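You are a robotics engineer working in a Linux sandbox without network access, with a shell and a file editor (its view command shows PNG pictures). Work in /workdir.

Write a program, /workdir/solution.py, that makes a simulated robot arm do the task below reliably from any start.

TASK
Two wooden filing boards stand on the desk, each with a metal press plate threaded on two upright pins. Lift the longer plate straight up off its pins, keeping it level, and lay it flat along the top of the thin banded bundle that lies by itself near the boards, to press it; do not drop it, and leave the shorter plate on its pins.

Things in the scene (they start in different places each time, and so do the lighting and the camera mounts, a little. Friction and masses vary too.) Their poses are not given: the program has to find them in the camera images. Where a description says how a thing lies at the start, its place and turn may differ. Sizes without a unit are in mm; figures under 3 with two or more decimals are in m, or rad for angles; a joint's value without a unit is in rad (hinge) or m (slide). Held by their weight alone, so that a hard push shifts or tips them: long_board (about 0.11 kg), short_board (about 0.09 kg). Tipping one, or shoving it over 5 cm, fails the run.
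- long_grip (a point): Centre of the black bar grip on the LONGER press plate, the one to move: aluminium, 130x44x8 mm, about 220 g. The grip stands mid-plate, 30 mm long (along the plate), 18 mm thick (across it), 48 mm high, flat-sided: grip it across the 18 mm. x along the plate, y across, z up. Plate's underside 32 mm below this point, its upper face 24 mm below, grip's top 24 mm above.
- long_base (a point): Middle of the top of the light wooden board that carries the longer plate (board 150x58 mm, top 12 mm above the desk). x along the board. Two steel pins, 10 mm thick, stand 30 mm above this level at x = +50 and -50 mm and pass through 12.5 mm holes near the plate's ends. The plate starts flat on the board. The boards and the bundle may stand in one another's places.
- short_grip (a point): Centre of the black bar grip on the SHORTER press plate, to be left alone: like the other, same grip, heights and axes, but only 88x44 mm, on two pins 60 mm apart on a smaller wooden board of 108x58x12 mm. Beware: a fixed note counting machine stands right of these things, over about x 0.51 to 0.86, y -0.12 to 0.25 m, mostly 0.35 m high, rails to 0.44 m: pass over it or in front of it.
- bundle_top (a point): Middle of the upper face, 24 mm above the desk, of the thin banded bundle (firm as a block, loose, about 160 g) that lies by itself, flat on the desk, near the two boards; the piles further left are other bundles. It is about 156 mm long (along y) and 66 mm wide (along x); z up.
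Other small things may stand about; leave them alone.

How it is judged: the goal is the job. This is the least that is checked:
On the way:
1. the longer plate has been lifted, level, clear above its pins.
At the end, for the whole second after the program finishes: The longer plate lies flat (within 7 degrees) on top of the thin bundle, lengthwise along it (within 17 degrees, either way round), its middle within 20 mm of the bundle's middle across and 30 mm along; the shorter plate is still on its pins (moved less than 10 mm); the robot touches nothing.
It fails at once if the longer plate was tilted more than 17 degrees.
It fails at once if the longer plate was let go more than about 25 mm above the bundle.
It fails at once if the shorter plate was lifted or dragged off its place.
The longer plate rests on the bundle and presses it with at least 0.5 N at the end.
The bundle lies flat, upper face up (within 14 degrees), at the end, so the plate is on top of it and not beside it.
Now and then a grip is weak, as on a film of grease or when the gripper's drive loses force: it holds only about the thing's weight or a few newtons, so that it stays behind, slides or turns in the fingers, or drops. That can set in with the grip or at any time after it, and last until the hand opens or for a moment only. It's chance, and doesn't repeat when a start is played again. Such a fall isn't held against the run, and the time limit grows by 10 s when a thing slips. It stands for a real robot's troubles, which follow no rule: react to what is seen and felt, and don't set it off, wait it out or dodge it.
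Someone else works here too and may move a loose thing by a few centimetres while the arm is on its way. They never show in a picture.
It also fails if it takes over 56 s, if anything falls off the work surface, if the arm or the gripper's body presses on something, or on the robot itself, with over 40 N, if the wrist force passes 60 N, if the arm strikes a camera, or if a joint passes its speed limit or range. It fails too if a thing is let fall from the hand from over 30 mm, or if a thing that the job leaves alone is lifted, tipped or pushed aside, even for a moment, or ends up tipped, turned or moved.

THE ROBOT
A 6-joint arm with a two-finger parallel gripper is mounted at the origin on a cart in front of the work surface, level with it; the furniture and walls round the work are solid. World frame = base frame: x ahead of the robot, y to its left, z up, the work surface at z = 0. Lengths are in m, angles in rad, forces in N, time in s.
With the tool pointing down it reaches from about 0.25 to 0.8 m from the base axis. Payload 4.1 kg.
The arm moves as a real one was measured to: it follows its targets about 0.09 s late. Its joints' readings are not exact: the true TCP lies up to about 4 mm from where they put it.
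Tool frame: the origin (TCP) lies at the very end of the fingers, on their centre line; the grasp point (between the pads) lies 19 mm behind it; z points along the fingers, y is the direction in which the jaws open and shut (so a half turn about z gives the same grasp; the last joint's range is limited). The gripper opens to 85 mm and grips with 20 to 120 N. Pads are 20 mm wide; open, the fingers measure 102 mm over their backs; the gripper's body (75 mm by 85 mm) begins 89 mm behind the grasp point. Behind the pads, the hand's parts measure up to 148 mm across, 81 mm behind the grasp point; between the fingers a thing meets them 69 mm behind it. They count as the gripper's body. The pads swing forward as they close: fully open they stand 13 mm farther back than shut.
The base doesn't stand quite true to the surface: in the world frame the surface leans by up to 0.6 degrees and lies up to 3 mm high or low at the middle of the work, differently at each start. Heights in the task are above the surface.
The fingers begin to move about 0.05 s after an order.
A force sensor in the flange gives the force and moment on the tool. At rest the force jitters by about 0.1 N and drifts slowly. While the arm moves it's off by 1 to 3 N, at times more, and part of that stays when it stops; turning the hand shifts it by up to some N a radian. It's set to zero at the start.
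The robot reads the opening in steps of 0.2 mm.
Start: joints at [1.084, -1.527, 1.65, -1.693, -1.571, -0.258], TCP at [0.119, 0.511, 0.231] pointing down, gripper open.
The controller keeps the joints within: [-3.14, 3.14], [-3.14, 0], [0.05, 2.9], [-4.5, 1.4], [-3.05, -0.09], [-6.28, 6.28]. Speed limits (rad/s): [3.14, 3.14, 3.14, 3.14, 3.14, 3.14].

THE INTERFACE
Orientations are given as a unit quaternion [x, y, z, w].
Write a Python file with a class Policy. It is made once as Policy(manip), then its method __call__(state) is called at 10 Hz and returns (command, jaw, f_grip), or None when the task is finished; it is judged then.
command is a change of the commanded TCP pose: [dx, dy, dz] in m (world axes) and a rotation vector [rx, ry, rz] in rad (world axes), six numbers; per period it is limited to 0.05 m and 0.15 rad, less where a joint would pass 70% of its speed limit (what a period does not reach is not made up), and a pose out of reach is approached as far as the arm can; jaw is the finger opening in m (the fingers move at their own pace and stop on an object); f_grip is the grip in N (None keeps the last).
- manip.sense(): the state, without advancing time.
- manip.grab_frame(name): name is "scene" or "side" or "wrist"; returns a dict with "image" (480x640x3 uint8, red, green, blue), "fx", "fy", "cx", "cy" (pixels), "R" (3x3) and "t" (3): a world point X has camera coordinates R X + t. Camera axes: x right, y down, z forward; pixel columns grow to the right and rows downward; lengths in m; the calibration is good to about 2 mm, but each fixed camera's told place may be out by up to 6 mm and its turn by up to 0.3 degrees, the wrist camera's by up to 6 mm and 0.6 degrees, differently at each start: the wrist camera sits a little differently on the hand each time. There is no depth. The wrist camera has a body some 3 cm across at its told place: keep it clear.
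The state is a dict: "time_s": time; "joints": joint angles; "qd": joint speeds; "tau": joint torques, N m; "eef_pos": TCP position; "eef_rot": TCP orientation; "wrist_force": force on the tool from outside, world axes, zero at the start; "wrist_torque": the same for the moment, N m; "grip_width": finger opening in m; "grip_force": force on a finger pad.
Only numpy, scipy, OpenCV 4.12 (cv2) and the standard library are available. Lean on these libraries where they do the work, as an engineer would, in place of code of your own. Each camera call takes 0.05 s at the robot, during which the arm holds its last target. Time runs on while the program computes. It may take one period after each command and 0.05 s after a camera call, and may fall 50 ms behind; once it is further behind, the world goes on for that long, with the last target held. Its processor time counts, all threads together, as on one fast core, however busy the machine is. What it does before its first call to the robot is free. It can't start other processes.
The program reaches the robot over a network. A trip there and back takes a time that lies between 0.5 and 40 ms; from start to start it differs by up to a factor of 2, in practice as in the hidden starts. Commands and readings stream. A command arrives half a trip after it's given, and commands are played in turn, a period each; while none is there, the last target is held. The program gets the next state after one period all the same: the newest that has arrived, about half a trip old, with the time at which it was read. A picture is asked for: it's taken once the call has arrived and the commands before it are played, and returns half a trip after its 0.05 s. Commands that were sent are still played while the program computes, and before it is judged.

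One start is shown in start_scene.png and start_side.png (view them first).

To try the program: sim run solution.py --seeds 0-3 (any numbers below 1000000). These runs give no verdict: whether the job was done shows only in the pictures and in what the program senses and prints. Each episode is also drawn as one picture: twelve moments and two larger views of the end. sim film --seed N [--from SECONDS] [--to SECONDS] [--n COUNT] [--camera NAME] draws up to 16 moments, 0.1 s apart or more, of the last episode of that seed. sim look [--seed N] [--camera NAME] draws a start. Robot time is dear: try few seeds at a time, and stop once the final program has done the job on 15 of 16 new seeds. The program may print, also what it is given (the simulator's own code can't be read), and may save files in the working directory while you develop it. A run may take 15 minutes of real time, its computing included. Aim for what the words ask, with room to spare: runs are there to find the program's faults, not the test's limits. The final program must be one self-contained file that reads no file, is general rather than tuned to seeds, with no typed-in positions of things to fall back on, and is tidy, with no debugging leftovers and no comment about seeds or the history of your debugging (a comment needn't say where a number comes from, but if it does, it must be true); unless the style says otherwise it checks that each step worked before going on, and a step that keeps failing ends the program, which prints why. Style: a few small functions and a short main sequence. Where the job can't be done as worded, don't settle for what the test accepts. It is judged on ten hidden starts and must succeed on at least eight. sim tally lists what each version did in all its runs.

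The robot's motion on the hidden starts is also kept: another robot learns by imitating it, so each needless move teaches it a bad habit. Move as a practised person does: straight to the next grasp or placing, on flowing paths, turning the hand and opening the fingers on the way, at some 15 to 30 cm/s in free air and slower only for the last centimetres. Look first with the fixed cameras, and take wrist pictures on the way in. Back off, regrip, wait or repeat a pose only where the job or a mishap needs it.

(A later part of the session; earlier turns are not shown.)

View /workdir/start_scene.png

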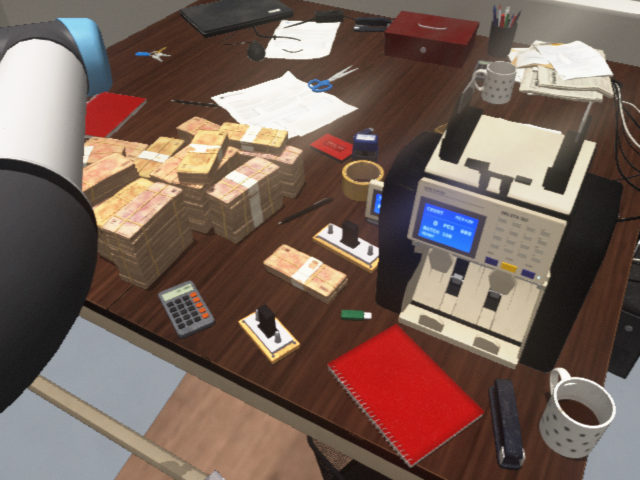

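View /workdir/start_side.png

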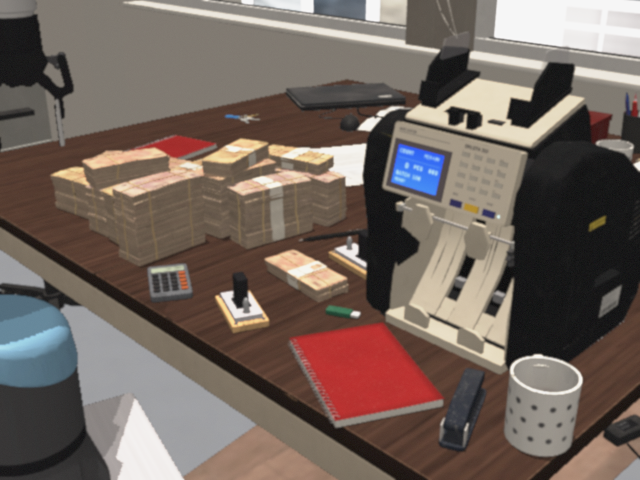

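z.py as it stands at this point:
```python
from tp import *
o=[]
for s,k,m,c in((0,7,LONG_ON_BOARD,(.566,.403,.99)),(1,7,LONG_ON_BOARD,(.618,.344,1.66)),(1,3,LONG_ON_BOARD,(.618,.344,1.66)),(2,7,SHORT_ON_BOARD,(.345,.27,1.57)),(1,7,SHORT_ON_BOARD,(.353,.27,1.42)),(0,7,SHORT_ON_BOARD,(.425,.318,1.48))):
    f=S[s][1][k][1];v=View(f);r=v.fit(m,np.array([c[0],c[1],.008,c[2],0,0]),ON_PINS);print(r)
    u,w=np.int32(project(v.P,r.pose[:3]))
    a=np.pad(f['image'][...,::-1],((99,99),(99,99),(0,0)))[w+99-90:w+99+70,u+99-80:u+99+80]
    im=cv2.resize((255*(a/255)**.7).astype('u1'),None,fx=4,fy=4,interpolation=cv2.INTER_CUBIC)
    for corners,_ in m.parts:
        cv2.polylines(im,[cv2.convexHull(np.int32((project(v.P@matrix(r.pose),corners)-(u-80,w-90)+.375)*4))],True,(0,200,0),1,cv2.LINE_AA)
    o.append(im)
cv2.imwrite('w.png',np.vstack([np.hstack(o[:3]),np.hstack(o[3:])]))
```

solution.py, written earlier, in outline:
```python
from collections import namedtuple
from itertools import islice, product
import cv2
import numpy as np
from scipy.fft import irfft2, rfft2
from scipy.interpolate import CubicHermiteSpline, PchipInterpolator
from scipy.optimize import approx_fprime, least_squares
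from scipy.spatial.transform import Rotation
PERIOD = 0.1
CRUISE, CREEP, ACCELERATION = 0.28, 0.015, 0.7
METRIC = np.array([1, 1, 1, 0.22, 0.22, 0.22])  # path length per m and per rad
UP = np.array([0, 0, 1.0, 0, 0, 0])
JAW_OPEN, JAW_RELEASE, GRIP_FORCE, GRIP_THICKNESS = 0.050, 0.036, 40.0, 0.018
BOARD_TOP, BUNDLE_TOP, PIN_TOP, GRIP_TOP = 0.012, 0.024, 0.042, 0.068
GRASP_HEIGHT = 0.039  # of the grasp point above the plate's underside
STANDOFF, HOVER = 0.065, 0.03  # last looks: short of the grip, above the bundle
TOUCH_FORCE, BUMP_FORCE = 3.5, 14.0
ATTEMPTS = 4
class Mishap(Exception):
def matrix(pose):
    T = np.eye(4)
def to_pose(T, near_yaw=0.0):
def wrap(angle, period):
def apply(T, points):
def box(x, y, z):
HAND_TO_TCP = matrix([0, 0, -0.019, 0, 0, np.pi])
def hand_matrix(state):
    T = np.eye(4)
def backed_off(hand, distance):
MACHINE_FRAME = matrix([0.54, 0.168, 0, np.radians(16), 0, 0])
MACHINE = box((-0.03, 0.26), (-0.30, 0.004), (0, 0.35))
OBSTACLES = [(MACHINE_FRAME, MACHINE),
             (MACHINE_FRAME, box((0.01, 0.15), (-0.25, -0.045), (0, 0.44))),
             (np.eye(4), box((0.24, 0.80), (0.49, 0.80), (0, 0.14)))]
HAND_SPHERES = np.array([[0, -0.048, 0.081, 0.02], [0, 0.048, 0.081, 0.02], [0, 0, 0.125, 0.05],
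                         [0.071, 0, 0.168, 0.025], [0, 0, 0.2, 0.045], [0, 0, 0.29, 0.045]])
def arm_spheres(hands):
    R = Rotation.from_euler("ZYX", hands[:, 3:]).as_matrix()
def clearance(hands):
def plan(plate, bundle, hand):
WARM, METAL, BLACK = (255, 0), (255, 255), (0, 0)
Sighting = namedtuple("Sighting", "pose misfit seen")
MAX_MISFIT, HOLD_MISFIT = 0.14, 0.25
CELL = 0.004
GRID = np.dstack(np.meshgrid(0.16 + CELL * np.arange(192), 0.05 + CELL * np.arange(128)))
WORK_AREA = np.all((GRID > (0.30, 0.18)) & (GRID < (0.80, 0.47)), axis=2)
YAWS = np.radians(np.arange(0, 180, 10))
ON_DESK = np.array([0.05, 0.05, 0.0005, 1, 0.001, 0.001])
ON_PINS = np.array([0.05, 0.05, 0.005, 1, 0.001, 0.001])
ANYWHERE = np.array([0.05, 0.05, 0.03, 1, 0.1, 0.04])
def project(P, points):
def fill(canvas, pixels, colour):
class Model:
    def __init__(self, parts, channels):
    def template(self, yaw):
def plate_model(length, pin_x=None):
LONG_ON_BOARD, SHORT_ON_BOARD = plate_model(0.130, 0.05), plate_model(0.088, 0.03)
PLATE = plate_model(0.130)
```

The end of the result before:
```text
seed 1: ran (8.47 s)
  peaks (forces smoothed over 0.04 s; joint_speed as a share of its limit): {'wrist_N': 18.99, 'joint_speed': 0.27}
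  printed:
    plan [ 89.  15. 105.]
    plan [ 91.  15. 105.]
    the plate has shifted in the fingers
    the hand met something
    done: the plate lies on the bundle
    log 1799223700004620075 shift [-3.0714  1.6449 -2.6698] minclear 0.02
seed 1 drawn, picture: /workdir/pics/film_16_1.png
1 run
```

```bash
cd /workdir; python3 show.py 0075 -t
```

View /workdir/w.png

View /workdir/pics/film_16_1.png

```text
== 0075
1 t=0.0 B [0.6142 0.359  0.     1.8289 0.     0.    ] mis 0.046 seen 1.02 
1 t=0.0 L [0.3833 0.2894 0.0131 1.5619 0.     0.    ] mis 0.051 seen 0.81 
1 t=0.0 S [0.4997 0.3233 0.012  1.7758 0.     0.    ] mis 0.055 seen 0.72 
2 t=1.2 B [0.592  0.326  0.     1.7453 0.     0.    ] mis 1.000 seen 0.00 
2 t=1.2 B [0.584  0.366  0.     1.7453 0.     0.    ] mis 1.000 seen 0.00 
2 t=1.2 B [0.576  0.406  0.     1.7453 0.     0.    ] mis 1.000 seen 0.00 
2 t=1.2 L [0.3798 0.2879 0.0075 1.5809 0.     0.    ] mis 0.054 seen 0.65 
3 t=1.9 L [0.3784 0.2869 0.01   1.5926 0.     0.    ] mis 0.053 seen 0.84 
4 t=3.1 P [0.3785 0.284  0.0066 1.6055 0.1331 0.0305] mis 0.045 seen 0.54 d [ -0.1721  -2.9797  -3.6735  12.8137 133.3206  31.222 ]
5 t=3.7 P [0.3779 0.2845 0.0434 1.5947 0.1602 0.0262] mis 0.061 seen 0.54 d [ -0.2862   0.5212   0.6839 -10.8765  26.9196  -5.0754]
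5 t=3.7 B [ 0.576   0.33   -0.002   1.9199  0.      0.    ] mis 1.000 seen 0.00 
5 t=3.7 B [ 0.588   0.298  -0.002   1.9199  0.      0.    ] mis 1.000 seen 0.00 
5 t=3.7 B [ 0.564   0.362  -0.002   1.9199  0.      0.    ] mis 1.000 seen 0.00 
6 t=5.0 P [0.6116 0.3574 0.0627 1.8068 0.1887 0.0316] mis 0.118 seen 0.56 d [ -1.5204   1.3118   9.2972 -22.903   28.4191   4.4957]
6 t=5.0 B [ 0.611   0.3547 -0.002   1.8718  0.      0.    ] mis 0.058 seen 0.25 
7 t=7.1 P [ 0.6145  0.352   0.0182  1.903  -0.024   0.012 ] mis 0.135 seen 0.86 d [ -1.4794   1.9719   8.1481 -16.8195 -24.0281  12.0258]
7 t=7.1 B [ 0.6107  0.3557 -0.002   1.8757  0.      0.    ] mis 0.086 seen 0.36 
0.00 [0.1191 0.5113 0.2502 1.342  0.0001] cz 0.2489 v 0.00 [0. 0. 0.] w 85.4 f 0.0
0.22 [0.1203 0.5103 0.2499 1.3433 0.0014] cz 0.2469 v 0.13 [-0.4  0.6 -0.2] w 80.7 f 0.0
0.32 [0.1261 0.5059 0.2486 1.3484 0.0071] cz 0.2448 v 0.20 [-0.4  1.   0.6] w 65.8 f 0.0
0.42 [0.137  0.4974 0.2466 1.3576 0.0179] cz 0.2430 v 0.26 [-0.6  1.7  0.2] w 51.2 f 0.0
0.52 [0.1532 0.4849 0.2445 1.371  0.034 ] cz 0.2418 v 0.26 [-1.6  1.6  0.5] w 49.9 f 0.0
0.62 [0.1734 0.4694 0.2429 1.3873 0.0537] cz 0.2402 v 0.26 [-0.4  1.  -0.2] w 49.9 f 0.0
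0.72 [0.1941 0.4534 0.2416 1.4043 0.074 ] cz 0.2376 v 0.26 [ 0.3  0.7 -0.9] w 49.9 f 0.0
0.82 [0.2148 0.4374 0.2398 1.4213 0.0945] cz 0.2331 v 0.26 [ 0.1  1.9 -0.3] w 49.9 f 0.0
0.92 [0.2354 0.4215 0.2369 1.4384 0.1147] cz 0.2255 v 0.26 [-0.4  1.1  0.2] w 49.9 f 0.0
1.02 [0.2557 0.4057 0.2318 1.4553 0.1347] cz 0.2142 v 0.26 [0.7 0.4 1.2] w 49.9 f 0.0
1.12 [0.2753 0.3906 0.2237 1.4715 0.1539] cz 0.2021 v 0.21 [0.2 0.9 0.5] w 49.9 f 0.0
1.22 [0.2926 0.377  0.2125 1.4855 0.1713] cz 0.1867 v 0.28 [0.8 0.8 0.6] w 49.9 f 0.0
1.38 [0.309  0.3645 0.1987 1.5005 0.1874] cz 0.1718 v 0.28 [-0.6  2.6  2.4] w 49.9 f 0.0
1.48 [0.326  0.3521 0.1849 1.5176 0.2048] cz 0.1552 v 0.28 [1.1 2.2 1.1] w 49.9 f 0.0
1.57 [0.3446 0.3386 0.1695 1.5378 0.2242] cz 0.1376 v 0.24 [ 0.5  2.2 -0.3] w 49.9 f 0.0
1.68 [0.3612 0.3257 0.1528 1.5572 0.2418] cz 0.1215 v 0.19 [0.2 1.8 0.6] w 49.9 f 0.0
1.77 [0.3727 0.3153 0.1355 1.5713 0.2542] cz 0.1093 v 0.13 [0.6 1.7 0.2] w 49.9 f 0.0
1.88 [0.3781 0.3084 0.1202 1.5783 0.2603] cz 0.0978 v 0.12 [1.6 1.7 0.8] w 49.9 f 0.0
2.03 [0.3799 0.3039 0.1068 1.5812 0.2619] cz 0.0863 v 0.12 [1.1 2.4 1.7] w 49.9 f 0.0
2.13 [0.3803 0.3007 0.0963 1.5835 0.2624] cz 0.0747 v 0.12 [-0.2  2.4  0.6] w 49.9 f 0.0
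2.23 [0.3801 0.2971 0.0847 1.5863 0.2626] cz 0.0631 v 0.12 [1.9 1.6 0.4] w 49.9 f 0.0
2.33 [0.3794 0.2937 0.0731 1.5892 0.2624] cz 0.0554 v 0.08 [0.9 1.4 0.8] w 49.9 f 0.0
2.43 [0.3787 0.2906 0.0624 1.5913 0.2623] cz 0.0519 v 0.04 [-0.   1.1  0.1] w 49.9 f 0.0
2.53 [0.3784 0.2886 0.0553 1.5923 0.2622] cz 0.0505 v 0.02 [0.4 2.  0.1] w 49.9 f 0.0
2.63 [0.3784 0.2877 0.052  1.5925 0.2619] cz 0.0490 v 0.02 [0.6 1.7 0.5] w 49.9 f 0.0
2.73 [0.3784 0.2872 0.0502 1.5926 0.2619] cz 0.0490 v 0.00 [0.1 1.9 0.3] w 49.9 f 0.0
2.83 [0.3784 0.2869 0.0491 1.5926 0.2619] cz 0.0490 v 0.00 [0.6 2.1 0.1] w 49.9 f 0.0
2.93 [0.3784 0.2869 0.049  1.5926 0.2618] cz 0.0490 v 0.00 [0.3 1.7 0.6] w 45.2 f 0.0
3.03 [0.3784 0.2869 0.049  1.5925 0.2618] cz 0.0490 v 0.00 [0.8 2.3 0.5] w 30.3 f 0.0
3.13 [0.3786 0.287  0.0492 1.5925 0.2617] cz 0.0557 v 0.07 [-0.1  1.4  8.9] w 16.3 f 43.7
3.29 [0.3782 0.2868 0.0505 1.5928 0.2621] cz 0.0652 v 0.10 [ 0.9  2.1 -2.8] w 16.3 f 42.9
3.39 [0.3782 0.2868 0.057  1.5928 0.2622] cz 0.0748 v 0.10 [ 0.7  1.1 -2.1] w 16.3 f 42.8
3.49 [0.3783 0.2869 0.0663 1.5928 0.262 ] cz 0.0843 v 0.10 [ 1.1  1.3 -2.8] w 16.3 f 42.8
3.59 [0.3783 0.2869 0.0759 1.5927 0.2619] cz 0.0910 v 0.07 [ 0.9  1.7 -2.6] w 16.3 f 42.8
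3.69 [0.3784 0.287  0.0848 1.5927 0.2617] cz 0.1037 v 0.13 [ 0.4  1.2 -2.1] w 16.3 f 42.8
3.85 [0.3791 0.2871 0.0937 1.594  0.2622] cz 0.1177 v 0.20 [ 0.4  1.6 -3.5] w 16.3 f 42.8
3.95 [0.3852 0.289  0.1055 1.6004 0.2623] cz 0.1230 v 0.27 [-1.5  0.9 -3.4] w 16.3 f 42.8
4.05 [0.401  0.2941 0.1177 1.6159 0.2614] cz 0.1230 v 0.27 [-0.7  1.8 -0.2] w 16.3 f 42.9
4.15 [0.425  0.3014 0.1227 1.6395 0.2613] cz 0.1230 v 0.27 [ 0.7  1.2 -0.2] w 16.3 f 42.9
4.25 [0.4508 0.3092 0.1232 1.6653 0.2617] cz 0.1230 v 0.27 [ 0.2  0.8 -1.8] w 16.3 f 42.9
4.35 [0.4769 0.3171 0.123  1.6915 0.2618] cz 0.1230 v 0.27 [ 0.7  1.8 -1. ] w 16.3 f 42.9
4.45 [0.503  0.3251 0.123  1.7177 0.2618] cz 0.1230 v 0.27 [ 0.3  1.4 -1. ] w 16.3 f 42.9
4.55 [0.5292 0.3331 0.123  1.7439 0.2618] cz 0.1230 v 0.27 [ 1.9  2.4 -0.7] w 16.3 f 42.9
4.65 [0.5554 0.3411 0.123  1.7701 0.2618] cz 0.1169 v 0.21 [ 1.4  1.1 -1.3] w 16.3 f 42.9
4.75 [0.58   0.3486 0.1216 1.7941 0.2616] cz 0.1061 v 0.16 [2.1 2.5 0.3] w 16.3 f 42.9
4.85 [0.5982 0.354  0.1149 1.812  0.2616] cz 0.0969 v 0.11 [ 2.4  2.  -0.4] w 16.3 f 42.9
4.95 [0.6085 0.3571 0.1047 1.8228 0.2618] cz 0.0910 v 0.06 [ 1.4  1.5 -1.9] w 16.3 f 42.9
5.05 [0.6128 0.3585 0.096  1.8275 0.2618] cz 0.0834 v 0.08 [ 0.7  2.4 -1.6] w 16.3 f 42.9
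5.21 [0.6143 0.3589 0.089  1.8312 0.2609] cz 0.0767 v 0.07 [ 1.5  2.5 -0.2] w 16.3 f 42.9
5.31 [0.6146 0.3582 0.0823 1.8409 0.2569] cz 0.0704 v 0.07 [ 0.8  2.7 -1.2] w 16.3 f 42.9
5.41 [0.6142 0.3566 0.0756 1.8572 0.2499] cz 0.0636 v 0.07 [ 0.6  1.7 -1.6] w 16.3 f 42.9
5.51 [0.6136 0.3548 0.0692 1.8745 0.2423] cz 0.0597 v 0.04 [ 1.1  2.3 -1.1] w 16.3 f 42.8
5.61 [0.6129 0.3532 0.0631 1.8876 0.2366] cz 0.0582 v 0.01 [ 0.5  2.4 -1.9] w 16.3 f 42.8
5.71 [0.613  0.3527 0.06   1.8925 0.2345] cz 0.0567 v 0.01 [-0.9  3.9  9.3] w 16.3 f 43.7
5.81 [0.6132 0.3529 0.0593 1.8937 0.2339] cz 0.0593 v 0.03 [-1.9  4.6 15.6] w 16.3 f 44.1
5.91 [0.6135 0.3529 0.0593 1.8937 0.2344] cz 0.0593 v 0.00 [-1.5  2.5 13. ] w 16.3 f 43.8
6.01 [0.6133 0.3529 0.0596 1.8936 0.2341] cz 0.0593 v 0.00 [0.5 2.3 0.5] w 21.0 f 0.0
6.11 [0.6132 0.3529 0.0593 1.8936 0.2339] cz 0.0660 v 0.07 [0.7 2.3 0.8] w 35.2 f 0.0
6.21 [0.6129 0.3532 0.0606 1.8938 0.234 ] cz 0.0795 v 0.14 [0.6 2.3 0. ] w 36.0 f 0.0
6.31 [0.6123 0.3548 0.0681 1.8938 0.2341] cz 0.0997 v 0.21 [ 1.2  1.8 -0.8] w 36.0 f 0.0
6.41 [0.6111 0.3581 0.0825 1.8938 0.2341] cz 0.1182 v 0.19 [ 1.4  2.4 -0.2] w 36.0 f 0.0
6.51 [0.6098 0.3625 0.1019 1.8937 0.234 ] cz 0.1311 v 0.13 [1.6 1.9 0.5] w 36.0 f 0.0
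6.61 [0.6085 0.3665 0.1195 1.8935 0.2338] cz 0.1389 v 0.08 [0.8 2.4 0.3] w 36.0 f 0.0
6.71 [0.6074 0.3692 0.1318 1.8936 0.2338] cz 0.1425 v 0.04 [-0.   1.8  1.6] w 36.0 f 0.0
6.81 [0.6068 0.3709 0.1392 1.8936 0.2338] cz 0.1439 v 0.01 [1.5 3.  0.4] w 36.0 f 0.0
6.91 [0.6064 0.3716 0.1426 1.8936 0.2339] cz 0.1454 v 0.01 [0.9 2.2 0.3] w 36.0 f 0.0
7.01 [0.6062 0.3719 0.1442 1.8937 0.2339] cz 0.1468 v 0.01 [1.4 1.9 0.4] w 36.0 f 0.0
7.11 [0.606  0.3722 0.1456 1.8937 0.2339] cz 0.1468 v 0.00 [1.  2.5 0.4] w 36.0 f 0.0
```

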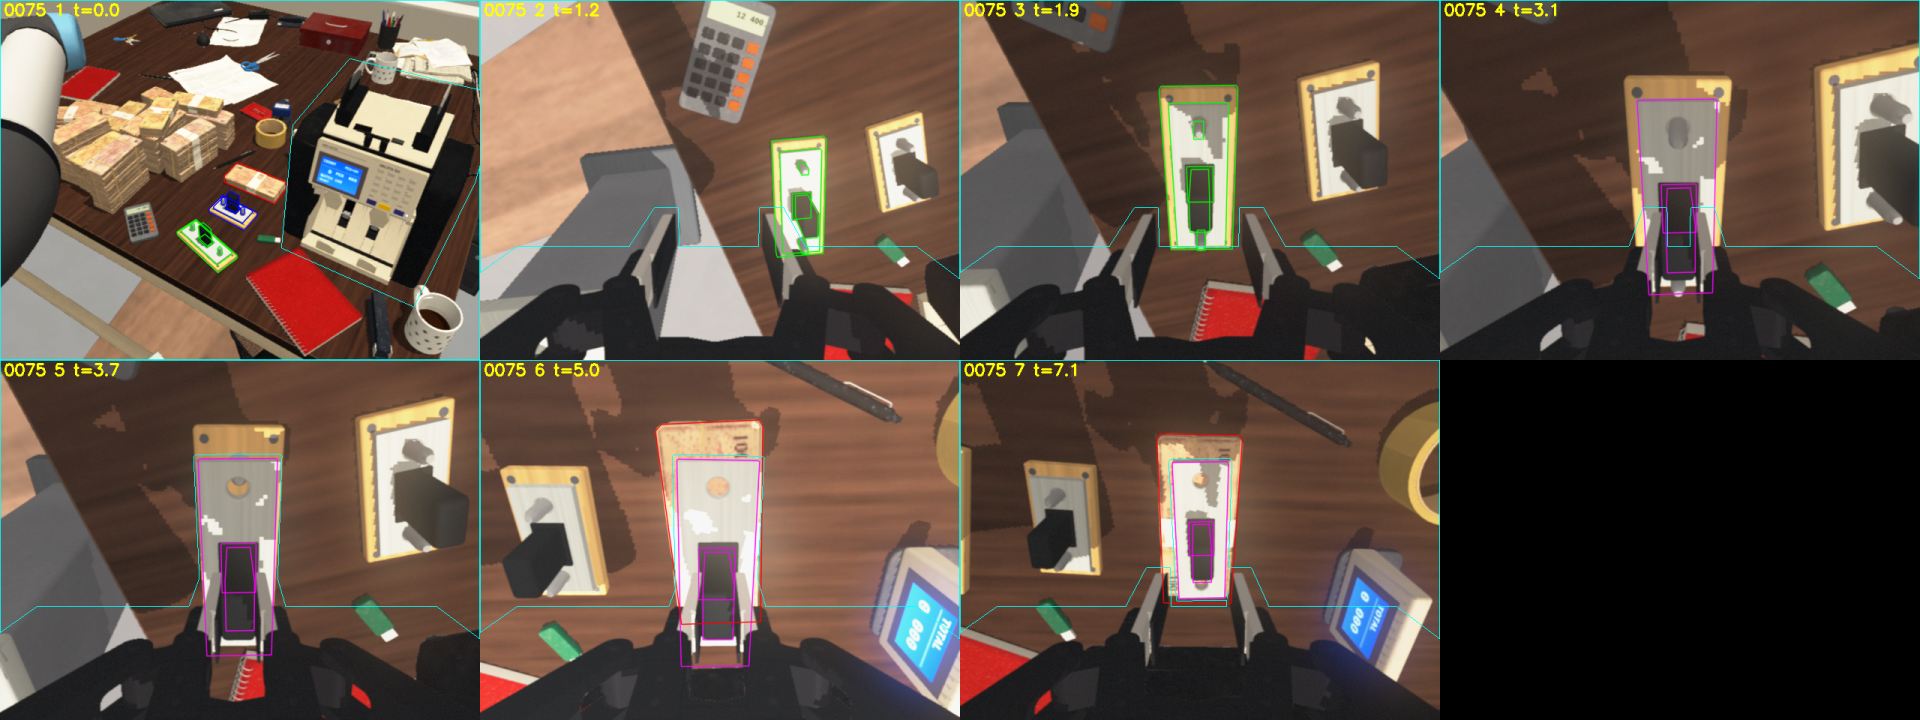

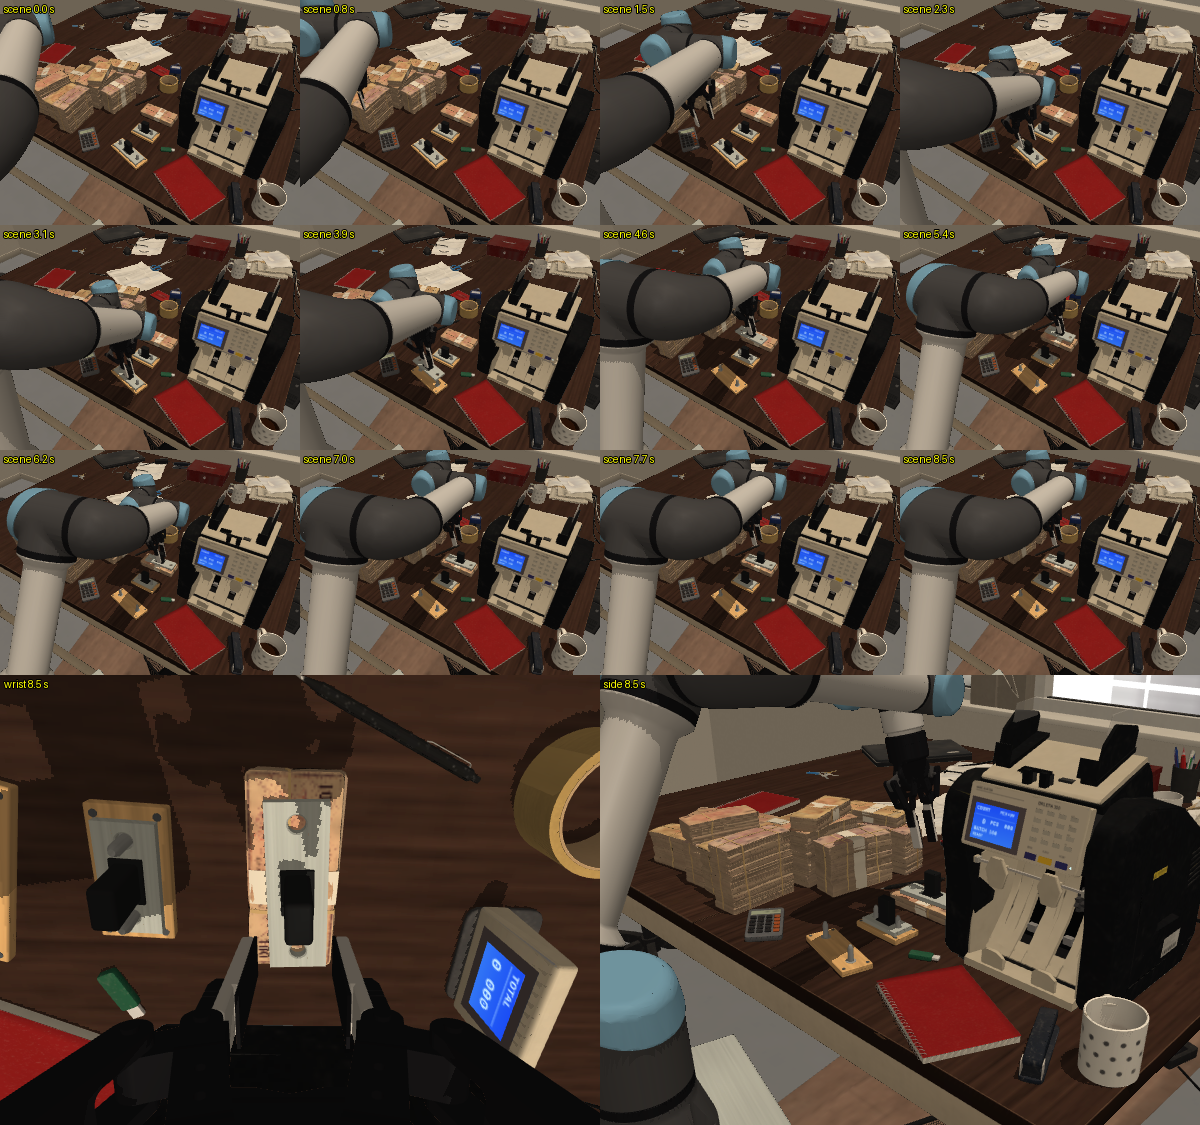

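```bash
cd /workdir; cat > z.py <<'E'
import pickle,glob
from solution import *
L=pickle.load(open(glob.glob('logs/*0075.pkl')[0],'rb'))
R=[]
for k in(4,5,6,7):
    im=L['fr'][k][1]['image'];m=material_maps(im)
    f=cv2.GaussianBlur(im,(3,3),.7).astype('f4')
    d=np.clip((f[...,0]-f[...,2])*4,0,255).astype('u1')
    o=[]
    for a in (im[...,::-1],(np.dstack([m[...,1],m[...,0],m[...,0]])*255).astype('u1'),cv2.applyColorMap(d,cv2.COLORMAP_JET)):
        a=cv2.resize(a[70:420,240:400],None,fx=2,fy=2,interpolation=cv2.INTER_CUBIC)
        o.append(a)
    for kk,n,P,g,(pose,mis,seen),v in L['fit']:
        if kk==k and n=='P':
            for c,_ in PLATE.parts: cv2.polylines(o[0],[cv2.convexHull(np.int32((project(P@matrix(g if k==4 else pose),c)-(239.75,69.75))*2*16))],True,(0,255,0),1,cv2.LINE_AA,4)
    R.append(np.hstack(o))
cv2.imwrite('w.png',np.vstack([np.hstack(R[:2]),np.hstack(R[2:])]))
E
python3 z.py
```

View /workdir/w.png

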